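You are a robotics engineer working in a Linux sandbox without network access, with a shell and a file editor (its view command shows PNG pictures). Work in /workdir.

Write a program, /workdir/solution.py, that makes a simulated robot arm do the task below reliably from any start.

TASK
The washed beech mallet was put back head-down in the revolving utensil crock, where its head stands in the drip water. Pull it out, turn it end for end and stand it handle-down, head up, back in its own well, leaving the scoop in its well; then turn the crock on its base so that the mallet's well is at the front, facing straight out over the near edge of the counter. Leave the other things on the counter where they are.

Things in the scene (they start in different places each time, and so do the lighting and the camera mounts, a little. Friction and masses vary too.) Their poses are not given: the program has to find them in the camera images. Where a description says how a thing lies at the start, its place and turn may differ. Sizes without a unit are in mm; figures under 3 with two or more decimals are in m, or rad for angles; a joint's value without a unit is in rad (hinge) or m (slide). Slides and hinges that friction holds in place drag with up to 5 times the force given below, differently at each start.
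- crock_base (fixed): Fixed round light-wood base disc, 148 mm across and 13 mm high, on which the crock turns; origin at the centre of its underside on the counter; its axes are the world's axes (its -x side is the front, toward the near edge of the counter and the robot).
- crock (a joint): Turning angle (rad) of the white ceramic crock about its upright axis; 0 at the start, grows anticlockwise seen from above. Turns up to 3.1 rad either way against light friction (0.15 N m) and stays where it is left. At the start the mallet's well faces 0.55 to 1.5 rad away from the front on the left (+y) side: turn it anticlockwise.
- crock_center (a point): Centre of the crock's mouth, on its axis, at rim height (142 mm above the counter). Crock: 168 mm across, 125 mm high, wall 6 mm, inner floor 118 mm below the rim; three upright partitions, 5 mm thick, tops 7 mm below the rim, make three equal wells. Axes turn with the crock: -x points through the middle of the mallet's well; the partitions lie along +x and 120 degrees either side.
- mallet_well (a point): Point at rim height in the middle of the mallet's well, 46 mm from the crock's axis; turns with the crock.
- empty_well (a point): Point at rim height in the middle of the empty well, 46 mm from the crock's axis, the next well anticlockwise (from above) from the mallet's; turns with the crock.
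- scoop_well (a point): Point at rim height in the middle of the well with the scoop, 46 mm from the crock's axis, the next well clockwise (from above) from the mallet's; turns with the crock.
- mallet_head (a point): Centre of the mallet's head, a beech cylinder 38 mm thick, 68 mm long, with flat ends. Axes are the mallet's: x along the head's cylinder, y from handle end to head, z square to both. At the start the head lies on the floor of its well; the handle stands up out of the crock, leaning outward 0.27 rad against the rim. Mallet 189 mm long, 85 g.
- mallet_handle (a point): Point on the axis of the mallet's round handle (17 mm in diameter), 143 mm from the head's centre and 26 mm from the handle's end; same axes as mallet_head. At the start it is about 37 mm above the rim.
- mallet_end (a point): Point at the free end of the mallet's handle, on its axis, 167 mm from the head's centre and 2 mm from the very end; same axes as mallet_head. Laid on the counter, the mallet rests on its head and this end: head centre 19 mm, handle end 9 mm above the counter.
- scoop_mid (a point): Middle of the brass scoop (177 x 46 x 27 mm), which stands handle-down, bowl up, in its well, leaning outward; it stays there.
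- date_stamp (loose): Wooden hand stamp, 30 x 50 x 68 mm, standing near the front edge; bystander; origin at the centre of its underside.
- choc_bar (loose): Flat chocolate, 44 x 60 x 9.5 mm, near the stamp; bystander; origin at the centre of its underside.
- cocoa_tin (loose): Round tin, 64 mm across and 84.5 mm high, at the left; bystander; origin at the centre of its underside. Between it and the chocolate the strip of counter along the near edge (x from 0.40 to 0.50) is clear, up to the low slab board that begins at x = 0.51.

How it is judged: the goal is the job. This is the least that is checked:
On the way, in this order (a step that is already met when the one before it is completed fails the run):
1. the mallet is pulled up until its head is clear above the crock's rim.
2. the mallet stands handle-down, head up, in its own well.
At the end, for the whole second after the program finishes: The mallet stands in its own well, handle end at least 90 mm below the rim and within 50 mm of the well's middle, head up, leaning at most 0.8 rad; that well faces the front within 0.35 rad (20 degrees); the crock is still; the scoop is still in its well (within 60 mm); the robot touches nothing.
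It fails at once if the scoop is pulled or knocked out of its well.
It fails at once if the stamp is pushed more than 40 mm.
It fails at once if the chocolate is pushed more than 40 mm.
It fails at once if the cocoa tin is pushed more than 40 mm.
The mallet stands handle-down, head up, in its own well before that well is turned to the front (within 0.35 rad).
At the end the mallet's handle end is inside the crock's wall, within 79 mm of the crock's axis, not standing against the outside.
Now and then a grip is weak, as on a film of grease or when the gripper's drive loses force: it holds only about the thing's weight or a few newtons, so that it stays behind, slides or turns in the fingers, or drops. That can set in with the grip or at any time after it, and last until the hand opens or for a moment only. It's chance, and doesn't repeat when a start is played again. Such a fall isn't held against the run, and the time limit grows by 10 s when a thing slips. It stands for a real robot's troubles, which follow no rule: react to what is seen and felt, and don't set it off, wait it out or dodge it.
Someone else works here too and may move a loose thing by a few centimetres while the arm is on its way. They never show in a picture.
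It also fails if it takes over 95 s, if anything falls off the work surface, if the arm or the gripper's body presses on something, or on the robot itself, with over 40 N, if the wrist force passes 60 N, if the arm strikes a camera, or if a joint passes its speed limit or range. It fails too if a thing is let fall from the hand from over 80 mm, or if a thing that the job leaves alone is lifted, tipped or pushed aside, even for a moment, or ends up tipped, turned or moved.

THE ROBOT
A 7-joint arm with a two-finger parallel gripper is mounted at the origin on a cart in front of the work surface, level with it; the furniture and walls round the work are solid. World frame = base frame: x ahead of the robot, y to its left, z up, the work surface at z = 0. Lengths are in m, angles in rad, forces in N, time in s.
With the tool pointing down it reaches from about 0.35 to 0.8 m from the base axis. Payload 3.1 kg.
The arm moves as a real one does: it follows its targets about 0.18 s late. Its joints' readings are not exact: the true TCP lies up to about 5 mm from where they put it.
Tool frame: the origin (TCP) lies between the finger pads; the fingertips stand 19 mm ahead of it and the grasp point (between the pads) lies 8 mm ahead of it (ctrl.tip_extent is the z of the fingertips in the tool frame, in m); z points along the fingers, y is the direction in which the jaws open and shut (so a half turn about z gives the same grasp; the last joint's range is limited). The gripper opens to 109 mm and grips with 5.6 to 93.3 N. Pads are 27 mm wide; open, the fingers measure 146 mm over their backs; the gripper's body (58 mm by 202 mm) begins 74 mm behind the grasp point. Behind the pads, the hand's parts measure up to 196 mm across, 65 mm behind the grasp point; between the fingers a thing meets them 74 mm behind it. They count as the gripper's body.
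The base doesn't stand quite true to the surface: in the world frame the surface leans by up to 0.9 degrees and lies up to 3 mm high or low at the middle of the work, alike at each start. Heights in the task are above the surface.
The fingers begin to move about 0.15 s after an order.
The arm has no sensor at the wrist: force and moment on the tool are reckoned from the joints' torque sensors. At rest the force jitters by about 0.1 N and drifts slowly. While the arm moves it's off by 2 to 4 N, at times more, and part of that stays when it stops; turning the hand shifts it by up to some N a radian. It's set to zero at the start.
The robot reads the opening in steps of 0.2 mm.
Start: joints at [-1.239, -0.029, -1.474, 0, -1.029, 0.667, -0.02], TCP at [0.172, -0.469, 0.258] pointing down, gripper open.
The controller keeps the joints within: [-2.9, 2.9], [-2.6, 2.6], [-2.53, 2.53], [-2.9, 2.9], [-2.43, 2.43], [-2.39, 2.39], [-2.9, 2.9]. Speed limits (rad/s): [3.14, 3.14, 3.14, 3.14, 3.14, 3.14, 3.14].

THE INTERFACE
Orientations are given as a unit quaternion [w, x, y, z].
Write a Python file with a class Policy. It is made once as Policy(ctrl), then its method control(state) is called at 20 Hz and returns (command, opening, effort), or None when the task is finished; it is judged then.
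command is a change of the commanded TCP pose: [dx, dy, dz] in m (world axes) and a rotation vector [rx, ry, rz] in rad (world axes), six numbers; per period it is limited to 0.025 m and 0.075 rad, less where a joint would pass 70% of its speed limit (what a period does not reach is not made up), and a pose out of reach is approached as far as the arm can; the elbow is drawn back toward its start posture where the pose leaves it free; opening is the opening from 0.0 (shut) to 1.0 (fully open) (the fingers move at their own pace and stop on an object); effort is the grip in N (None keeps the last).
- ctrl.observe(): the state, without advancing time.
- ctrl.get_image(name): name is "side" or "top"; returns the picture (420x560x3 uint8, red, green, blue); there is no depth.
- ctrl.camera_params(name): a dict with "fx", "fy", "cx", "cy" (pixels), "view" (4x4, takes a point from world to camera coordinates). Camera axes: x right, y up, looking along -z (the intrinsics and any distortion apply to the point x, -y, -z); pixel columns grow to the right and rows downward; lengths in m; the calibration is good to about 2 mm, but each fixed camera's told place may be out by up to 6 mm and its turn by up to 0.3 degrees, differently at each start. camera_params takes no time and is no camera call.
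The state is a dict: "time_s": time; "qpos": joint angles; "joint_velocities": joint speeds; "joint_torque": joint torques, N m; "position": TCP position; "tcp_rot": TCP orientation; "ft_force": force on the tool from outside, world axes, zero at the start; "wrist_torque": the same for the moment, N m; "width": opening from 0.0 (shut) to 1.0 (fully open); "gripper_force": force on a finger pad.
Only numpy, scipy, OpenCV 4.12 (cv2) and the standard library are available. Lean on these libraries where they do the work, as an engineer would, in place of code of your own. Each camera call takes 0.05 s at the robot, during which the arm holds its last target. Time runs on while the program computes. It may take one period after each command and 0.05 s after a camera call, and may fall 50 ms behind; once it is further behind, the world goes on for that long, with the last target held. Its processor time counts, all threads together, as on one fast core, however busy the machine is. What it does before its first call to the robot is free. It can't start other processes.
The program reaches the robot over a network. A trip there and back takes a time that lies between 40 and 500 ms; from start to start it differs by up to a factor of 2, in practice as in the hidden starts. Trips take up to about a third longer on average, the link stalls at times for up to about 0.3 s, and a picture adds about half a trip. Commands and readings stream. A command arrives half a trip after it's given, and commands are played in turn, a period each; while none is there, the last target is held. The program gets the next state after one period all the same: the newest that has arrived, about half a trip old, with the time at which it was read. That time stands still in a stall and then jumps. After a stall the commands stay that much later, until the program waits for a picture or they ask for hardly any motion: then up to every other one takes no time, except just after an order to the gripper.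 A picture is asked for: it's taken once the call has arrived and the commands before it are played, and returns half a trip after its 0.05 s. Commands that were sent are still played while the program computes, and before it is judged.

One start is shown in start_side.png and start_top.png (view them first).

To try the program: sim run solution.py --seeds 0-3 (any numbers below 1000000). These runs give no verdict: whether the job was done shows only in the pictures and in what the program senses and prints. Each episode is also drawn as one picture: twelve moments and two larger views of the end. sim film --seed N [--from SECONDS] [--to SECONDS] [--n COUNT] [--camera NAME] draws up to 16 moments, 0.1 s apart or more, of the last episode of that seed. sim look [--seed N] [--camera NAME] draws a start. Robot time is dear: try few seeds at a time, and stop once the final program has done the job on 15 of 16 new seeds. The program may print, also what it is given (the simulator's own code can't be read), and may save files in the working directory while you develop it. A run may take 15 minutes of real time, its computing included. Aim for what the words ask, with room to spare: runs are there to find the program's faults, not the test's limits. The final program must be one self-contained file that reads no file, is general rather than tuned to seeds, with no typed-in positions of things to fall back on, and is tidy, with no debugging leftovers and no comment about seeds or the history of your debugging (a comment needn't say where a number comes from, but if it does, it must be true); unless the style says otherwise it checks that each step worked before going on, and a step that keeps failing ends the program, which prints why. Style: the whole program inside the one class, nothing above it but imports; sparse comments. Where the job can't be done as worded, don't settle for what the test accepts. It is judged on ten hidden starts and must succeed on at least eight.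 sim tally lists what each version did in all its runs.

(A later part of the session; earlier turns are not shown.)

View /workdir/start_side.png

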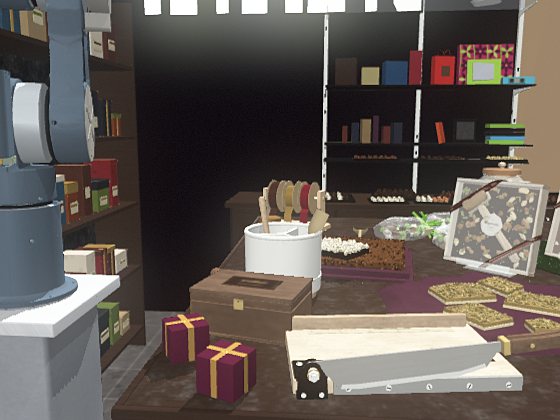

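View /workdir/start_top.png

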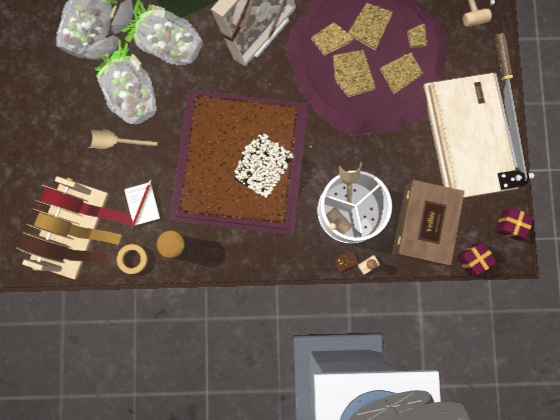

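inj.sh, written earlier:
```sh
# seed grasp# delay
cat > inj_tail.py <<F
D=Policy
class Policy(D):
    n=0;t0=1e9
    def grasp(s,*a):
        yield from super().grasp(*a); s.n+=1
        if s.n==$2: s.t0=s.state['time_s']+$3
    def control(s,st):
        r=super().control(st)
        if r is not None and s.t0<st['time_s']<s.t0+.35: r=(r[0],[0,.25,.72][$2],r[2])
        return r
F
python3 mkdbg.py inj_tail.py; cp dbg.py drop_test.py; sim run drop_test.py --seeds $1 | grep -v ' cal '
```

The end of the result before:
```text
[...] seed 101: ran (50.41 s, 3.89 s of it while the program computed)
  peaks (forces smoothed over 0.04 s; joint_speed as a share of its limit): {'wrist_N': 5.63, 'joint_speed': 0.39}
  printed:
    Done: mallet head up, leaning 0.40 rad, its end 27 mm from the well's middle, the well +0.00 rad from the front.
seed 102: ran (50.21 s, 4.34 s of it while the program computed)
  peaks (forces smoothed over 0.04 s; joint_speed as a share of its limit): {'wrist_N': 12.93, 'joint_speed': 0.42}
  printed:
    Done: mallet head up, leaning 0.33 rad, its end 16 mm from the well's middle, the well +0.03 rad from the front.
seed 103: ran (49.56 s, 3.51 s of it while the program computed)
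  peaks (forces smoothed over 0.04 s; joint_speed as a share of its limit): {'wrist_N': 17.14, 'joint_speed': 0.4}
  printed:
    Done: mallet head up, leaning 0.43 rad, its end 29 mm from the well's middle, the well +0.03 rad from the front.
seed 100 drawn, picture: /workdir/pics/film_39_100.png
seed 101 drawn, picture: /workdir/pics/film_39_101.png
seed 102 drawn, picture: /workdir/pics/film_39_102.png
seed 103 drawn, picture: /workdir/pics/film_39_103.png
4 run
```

```bash
cd /workdir; sim run solution.py --seeds 104-109 | grep -v -e drawn -e printed; sim tally | tail -2
```

View /workdir/pics/film_39_103.png

```text
seed 104: ran (50.18 s, 4.81 s of it while the program computed)
  peaks (forces smoothed over 0.04 s; joint_speed as a share of its limit): {'wrist_N': 9.88, 'joint_speed': 0.41}
    Done: mallet head up, leaning 0.37 rad, its end 22 mm from the well's middle, the well +0.01 rad from the front.
seed 105: ran (50.72 s, 4.67 s of it while the program computed)
  peaks (forces smoothed over 0.04 s; joint_speed as a share of its limit): {'wrist_N': 10.49, 'joint_speed': 0.42}
    Done: mallet head up, leaning 0.37 rad, its end 22 mm from the well's middle, the well +0.02 rad from the front.
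seed 106: ran (52.53 s, 4.62 s of it while the program computed)
  peaks (forces smoothed over 0.04 s; joint_speed as a share of its limit): {'wrist_N': 14.65, 'joint_speed': 0.46}
    Done: mallet head up, leaning 0.44 rad, its end 30 mm from the well's middle, the well -0.01 rad from the front.
seed 107: ran (51.76 s, 5.5 s of it while the program computed)
  peaks (forces smoothed over 0.04 s; joint_speed as a share of its limit): {'wrist_N': 15.45, 'joint_speed': 0.4}
    Done: mallet head up, leaning 0.43 rad, its end 30 mm from the well's middle, the well +0.02 rad from the front.
seed 108: ran (49.7 s, 3.52 s of it while the program computed)
  peaks (forces smoothed over 0.04 s; joint_speed as a share of its limit): {'wrist_N': 14.47, 'joint_speed': 0.46}
    Done: mallet head up, leaning 0.40 rad, its end 26 mm from the well's middle, the well +0.01 rad from the front.
seed 109: ran (50.24 s, 3.52 s of it while the program computed)
  peaks (forces smoothed over 0.04 s; joint_speed as a share of its limit): {'wrist_N': 12.74, 'joint_speed': 0.4}
    Done: mallet head up, leaning 0.43 rad, its end 30 mm from the well's middle, the well +0.01 rad from the front.
6 run
version 19, drop_test.py: 1 runs, on seeds 10; peak wrist force 12 N, highest fall 102 mm, largest shift of a thing to be left alone 0 mm
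version 20, solution.py as it stands: 10 runs, on seeds 100-109; peak wrist force 17 N, highest fall 5 mm, largest shift of a thing to be left alone 0 mm
```

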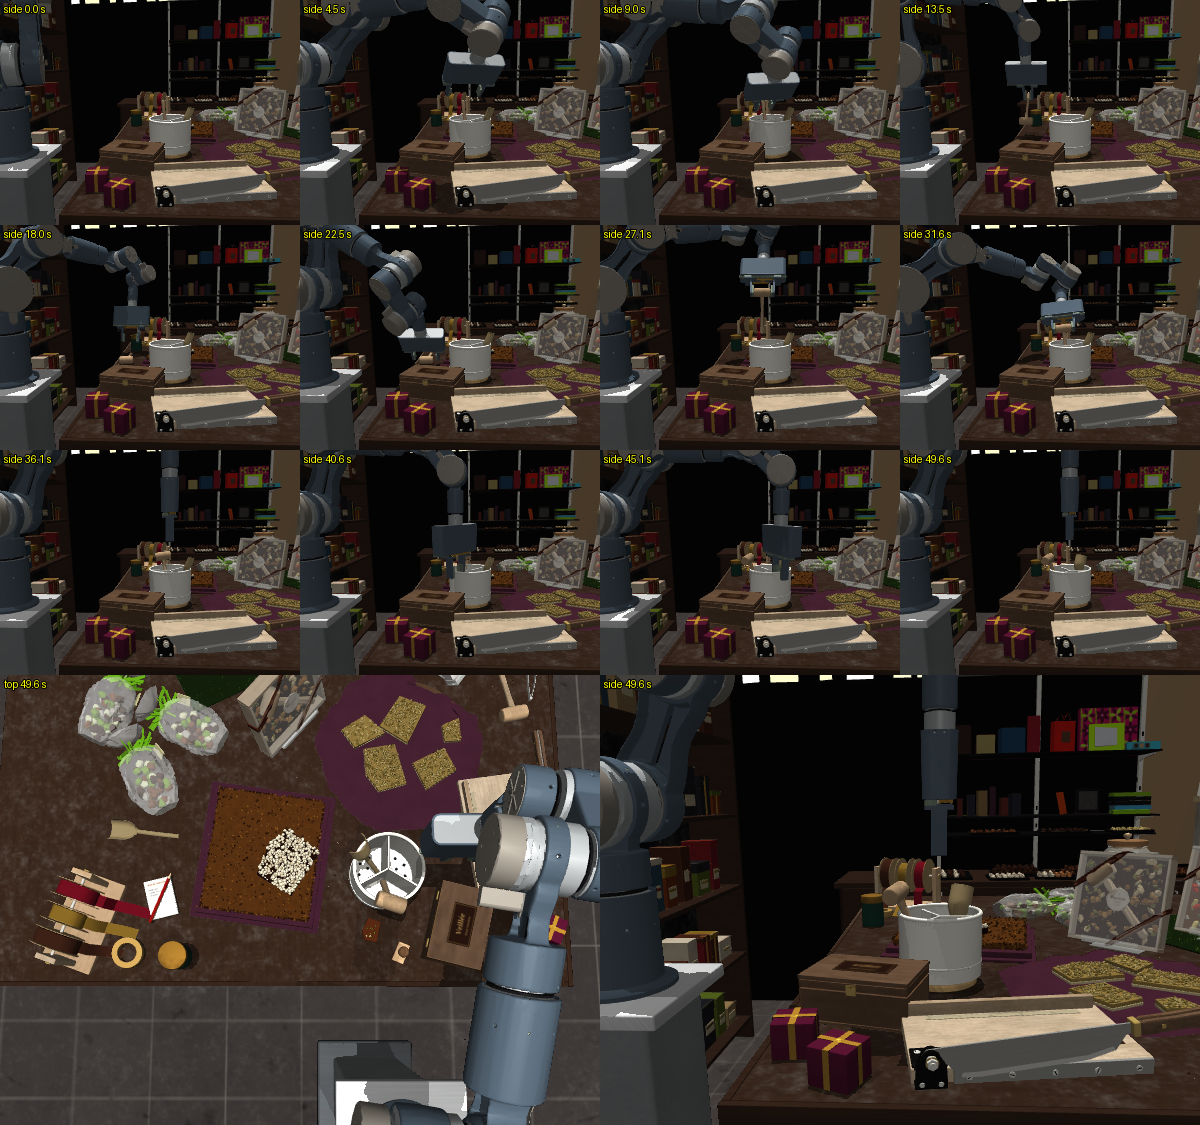

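```bash
cd /workdir; sim run solution.py --seeds 110-115 | grep -v -e drawn -e printed; sim tally | tail -1; python3 - <<'E'
import glob,cv2,numpy as np
T=[]
for s in range(100,116):
    im=cv2.imread(sorted(glob.glob(f'pics/film_*_{s}.png'))[-1]); t=np.hstack([im[790:990,310:460],im[830:1030,860:1020]])
    t=cv2.resize(cv2.convertScaleAbs(t,alpha=1.4),None,fx=1.5,fy=1.5); cv2.putText(t,str(s),(5,20),0,.7,(0,255,0),2); T.append(t)
cv2.imwrite('m.png',np.vstack([np.hstack(T[i:i+4]) for i in range(0,16,4)]))
E
```

View /workdir/m.png

```text
seed 110: stopped at 95.01 s: out of time (95.01 s, 8.29 s of it while the program computed)
  peaks (forces smoothed over 0.04 s; joint_speed as a share of its limit): {'wrist_N': 33.37, 'joint_speed': 0.44}
    30.2 s: stand_up failed: the hand met resistance.
    56.8 s: stand_up failed: the hand met resistance.
seed 111: ran (49.51 s, 4.34 s of it while the program computed)
  peaks (forces smoothed over 0.04 s; joint_speed as a share of its limit): {'wrist_N': 11.04, 'joint_speed': 0.45}
    Done: mallet head up, leaning 0.36 rad, its end 19 mm from the well's middle, the well +0.02 rad from the front.
seed 112: ran (51.92 s, 4.87 s of it while the program computed)
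  peaks (forces smoothed over 0.04 s; joint_speed as a share of its limit): {'wrist_N': 13.35, 'joint_speed': 0.4}
    Done: mallet head up, leaning 0.41 rad, its end 26 mm from the well's middle, the well +0.01 rad from the front.
seed 113: ran (51.14 s, 5.21 s of it while the program computed)
  peaks (forces smoothed over 0.04 s; joint_speed as a share of its limit): {'wrist_N': 14.81, 'joint_speed': 0.42}
    Done: mallet head up, leaning 0.36 rad, its end 19 mm from the well's middle, the well +0.01 rad from the front.
seed 114: ran (50.67 s, 4.08 s of it while the program computed)
  peaks (forces smoothed over 0.04 s; joint_speed as a share of its limit): {'wrist_N': 16.23, 'joint_speed': 0.45}
    Done: mallet head up, leaning 0.36 rad, its end 21 mm from the well's middle, the well -0.00 rad from the front.
seed 115: ran (49.18 s, 3.25 s of it while the program computed)
  peaks (forces smoothed over 0.04 s; joint_speed as a share of its limit): {'wrist_N': 15.08, 'joint_speed': 0.45}
    Done: mallet head up, leaning 0.43 rad, its end 30 mm from the well's middle, the well +0.03 rad from the front.
6 run
version 20, solution.py as it stands: 16 runs, on seeds 100-115; peak wrist force 33 N, highest fall 5 mm, largest shift of a thing to be left alone 0 mm
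```

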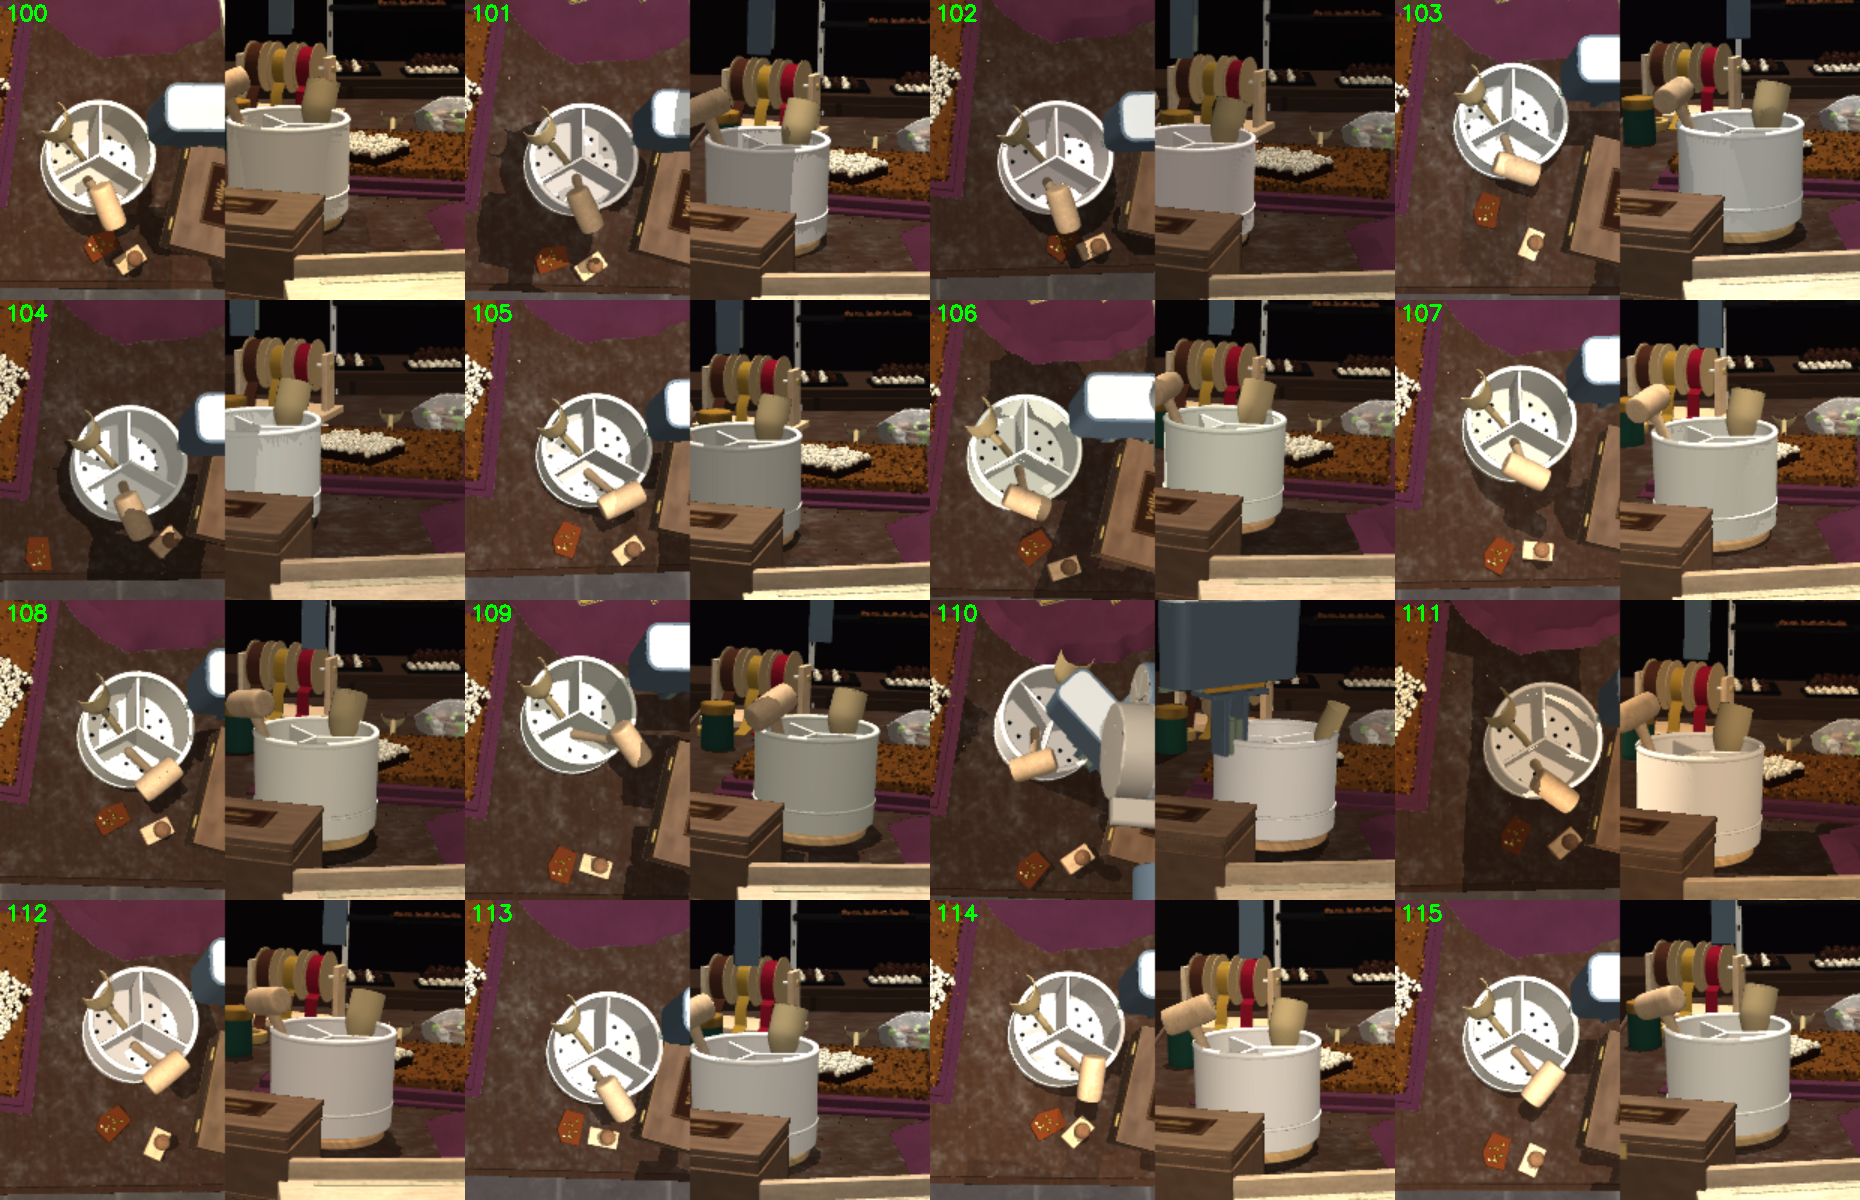

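```bash
cd /workdir; sim film --seed 110 --from 27.5 --to 30.5 --n 4 --camera top; sim film --seed 110 --from 27.5 --to 30.5 --n 4 --camera side; python3 - <<'E'
import glob,cv2,numpy as np,os
f=sorted(glob.glob('pics/part_*110*'),key=os.path.getmtime)[-2:]; I=[cv2.imread(x) for x in f]; print([i.shape for i in I])
cv2.imwrite('m.png',cv2.resize(cv2.convertScaleAbs(np.vstack(I),alpha=1.5),None,fx=1.5,fy=1.5,interpolation=cv2.INTER_CUBIC))
E
```

View /workdir/m.png

```text
picture: /workdir/pics/part_1_110.png
picture: /workdir/pics/part_2_110.png
[(900, 1200, 3), (900, 1200, 3)]
```

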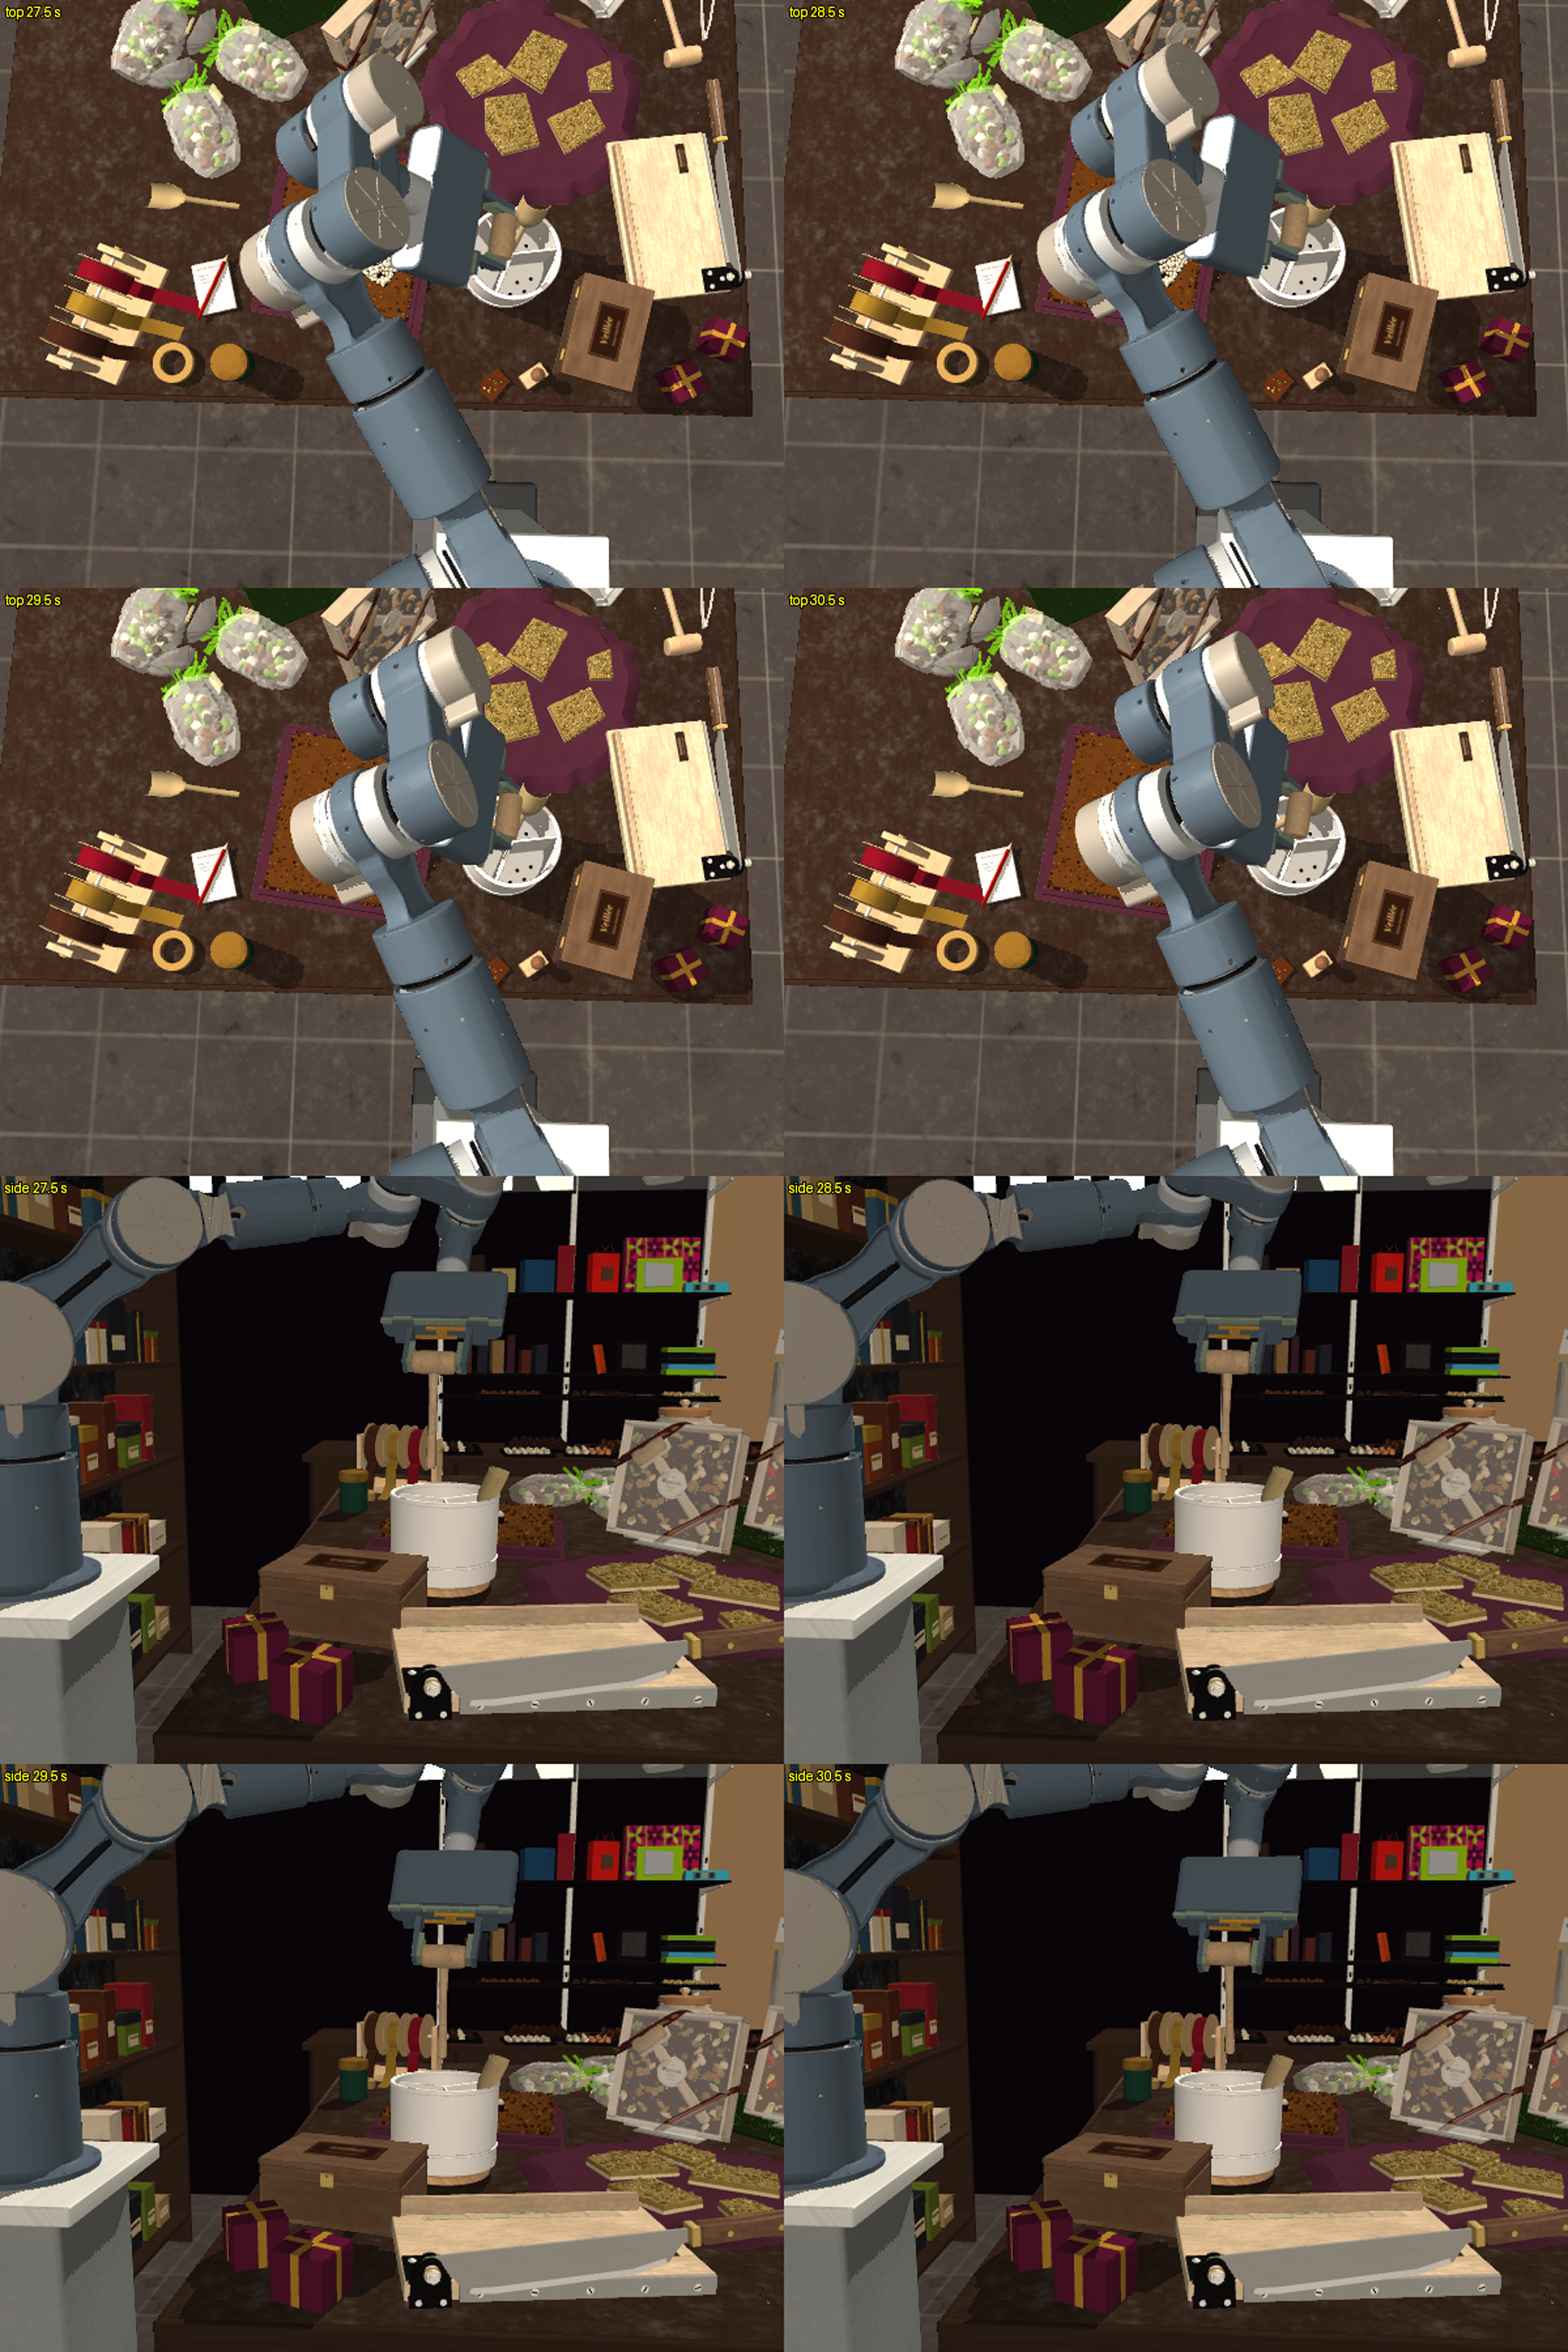

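```bash
cd /workdir; mkdir -p dev; rmdir keep; mv data probe.pkl m*.png inj.sh $(ls *.py | grep -v '^solution.py$') dev/; rm -rf __pycache__; ls; grep -nE '#|print|open\(' solution.py; sim tally | tail -1
```

```text
dev
pics
solution.py
start_side.png
start_top.png
58:    # ---- the job ----
67:                print(f"Giving up: {name} keeps failing: {trouble}.")
73:                print(f"{self.state['time_s']:.1f} s: {name} failed: {trouble}.")
75:        print(f"Done: mallet head up, leaning {np.arccos(self.mallet[2, 1]):.2f} rad, its end "
154:        self.well_angle += turn / 2  # wherever the crock stops, find_well then picks the right well
187:    # ---- motion ----
344:    # ---- planning ----
405:        # A head that is down in the well passes best through the well's middle.
416:            # A wide swing is made with the hand upright, by the last joint alone.
564:    # ---- vision ----
631:        # The far half of the rim is the top edge of the crock's white outline in the side picture.
699:        # The white crock shows how much colour comes from the light alone.
733:            # From the side, things on the counter may hide the mallet altogether.
740:        # An outline with more wood all round it belongs to something bigger.
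786:        # The crock cannot hide a head that stands above it.
854:    # ---- geometry ----
version 20, solution.py as it stands: 16 runs, on seeds 100-115; peak wrist force 33 N, highest fall 5 mm, largest shift of a thing to be left alone 0 mm
```

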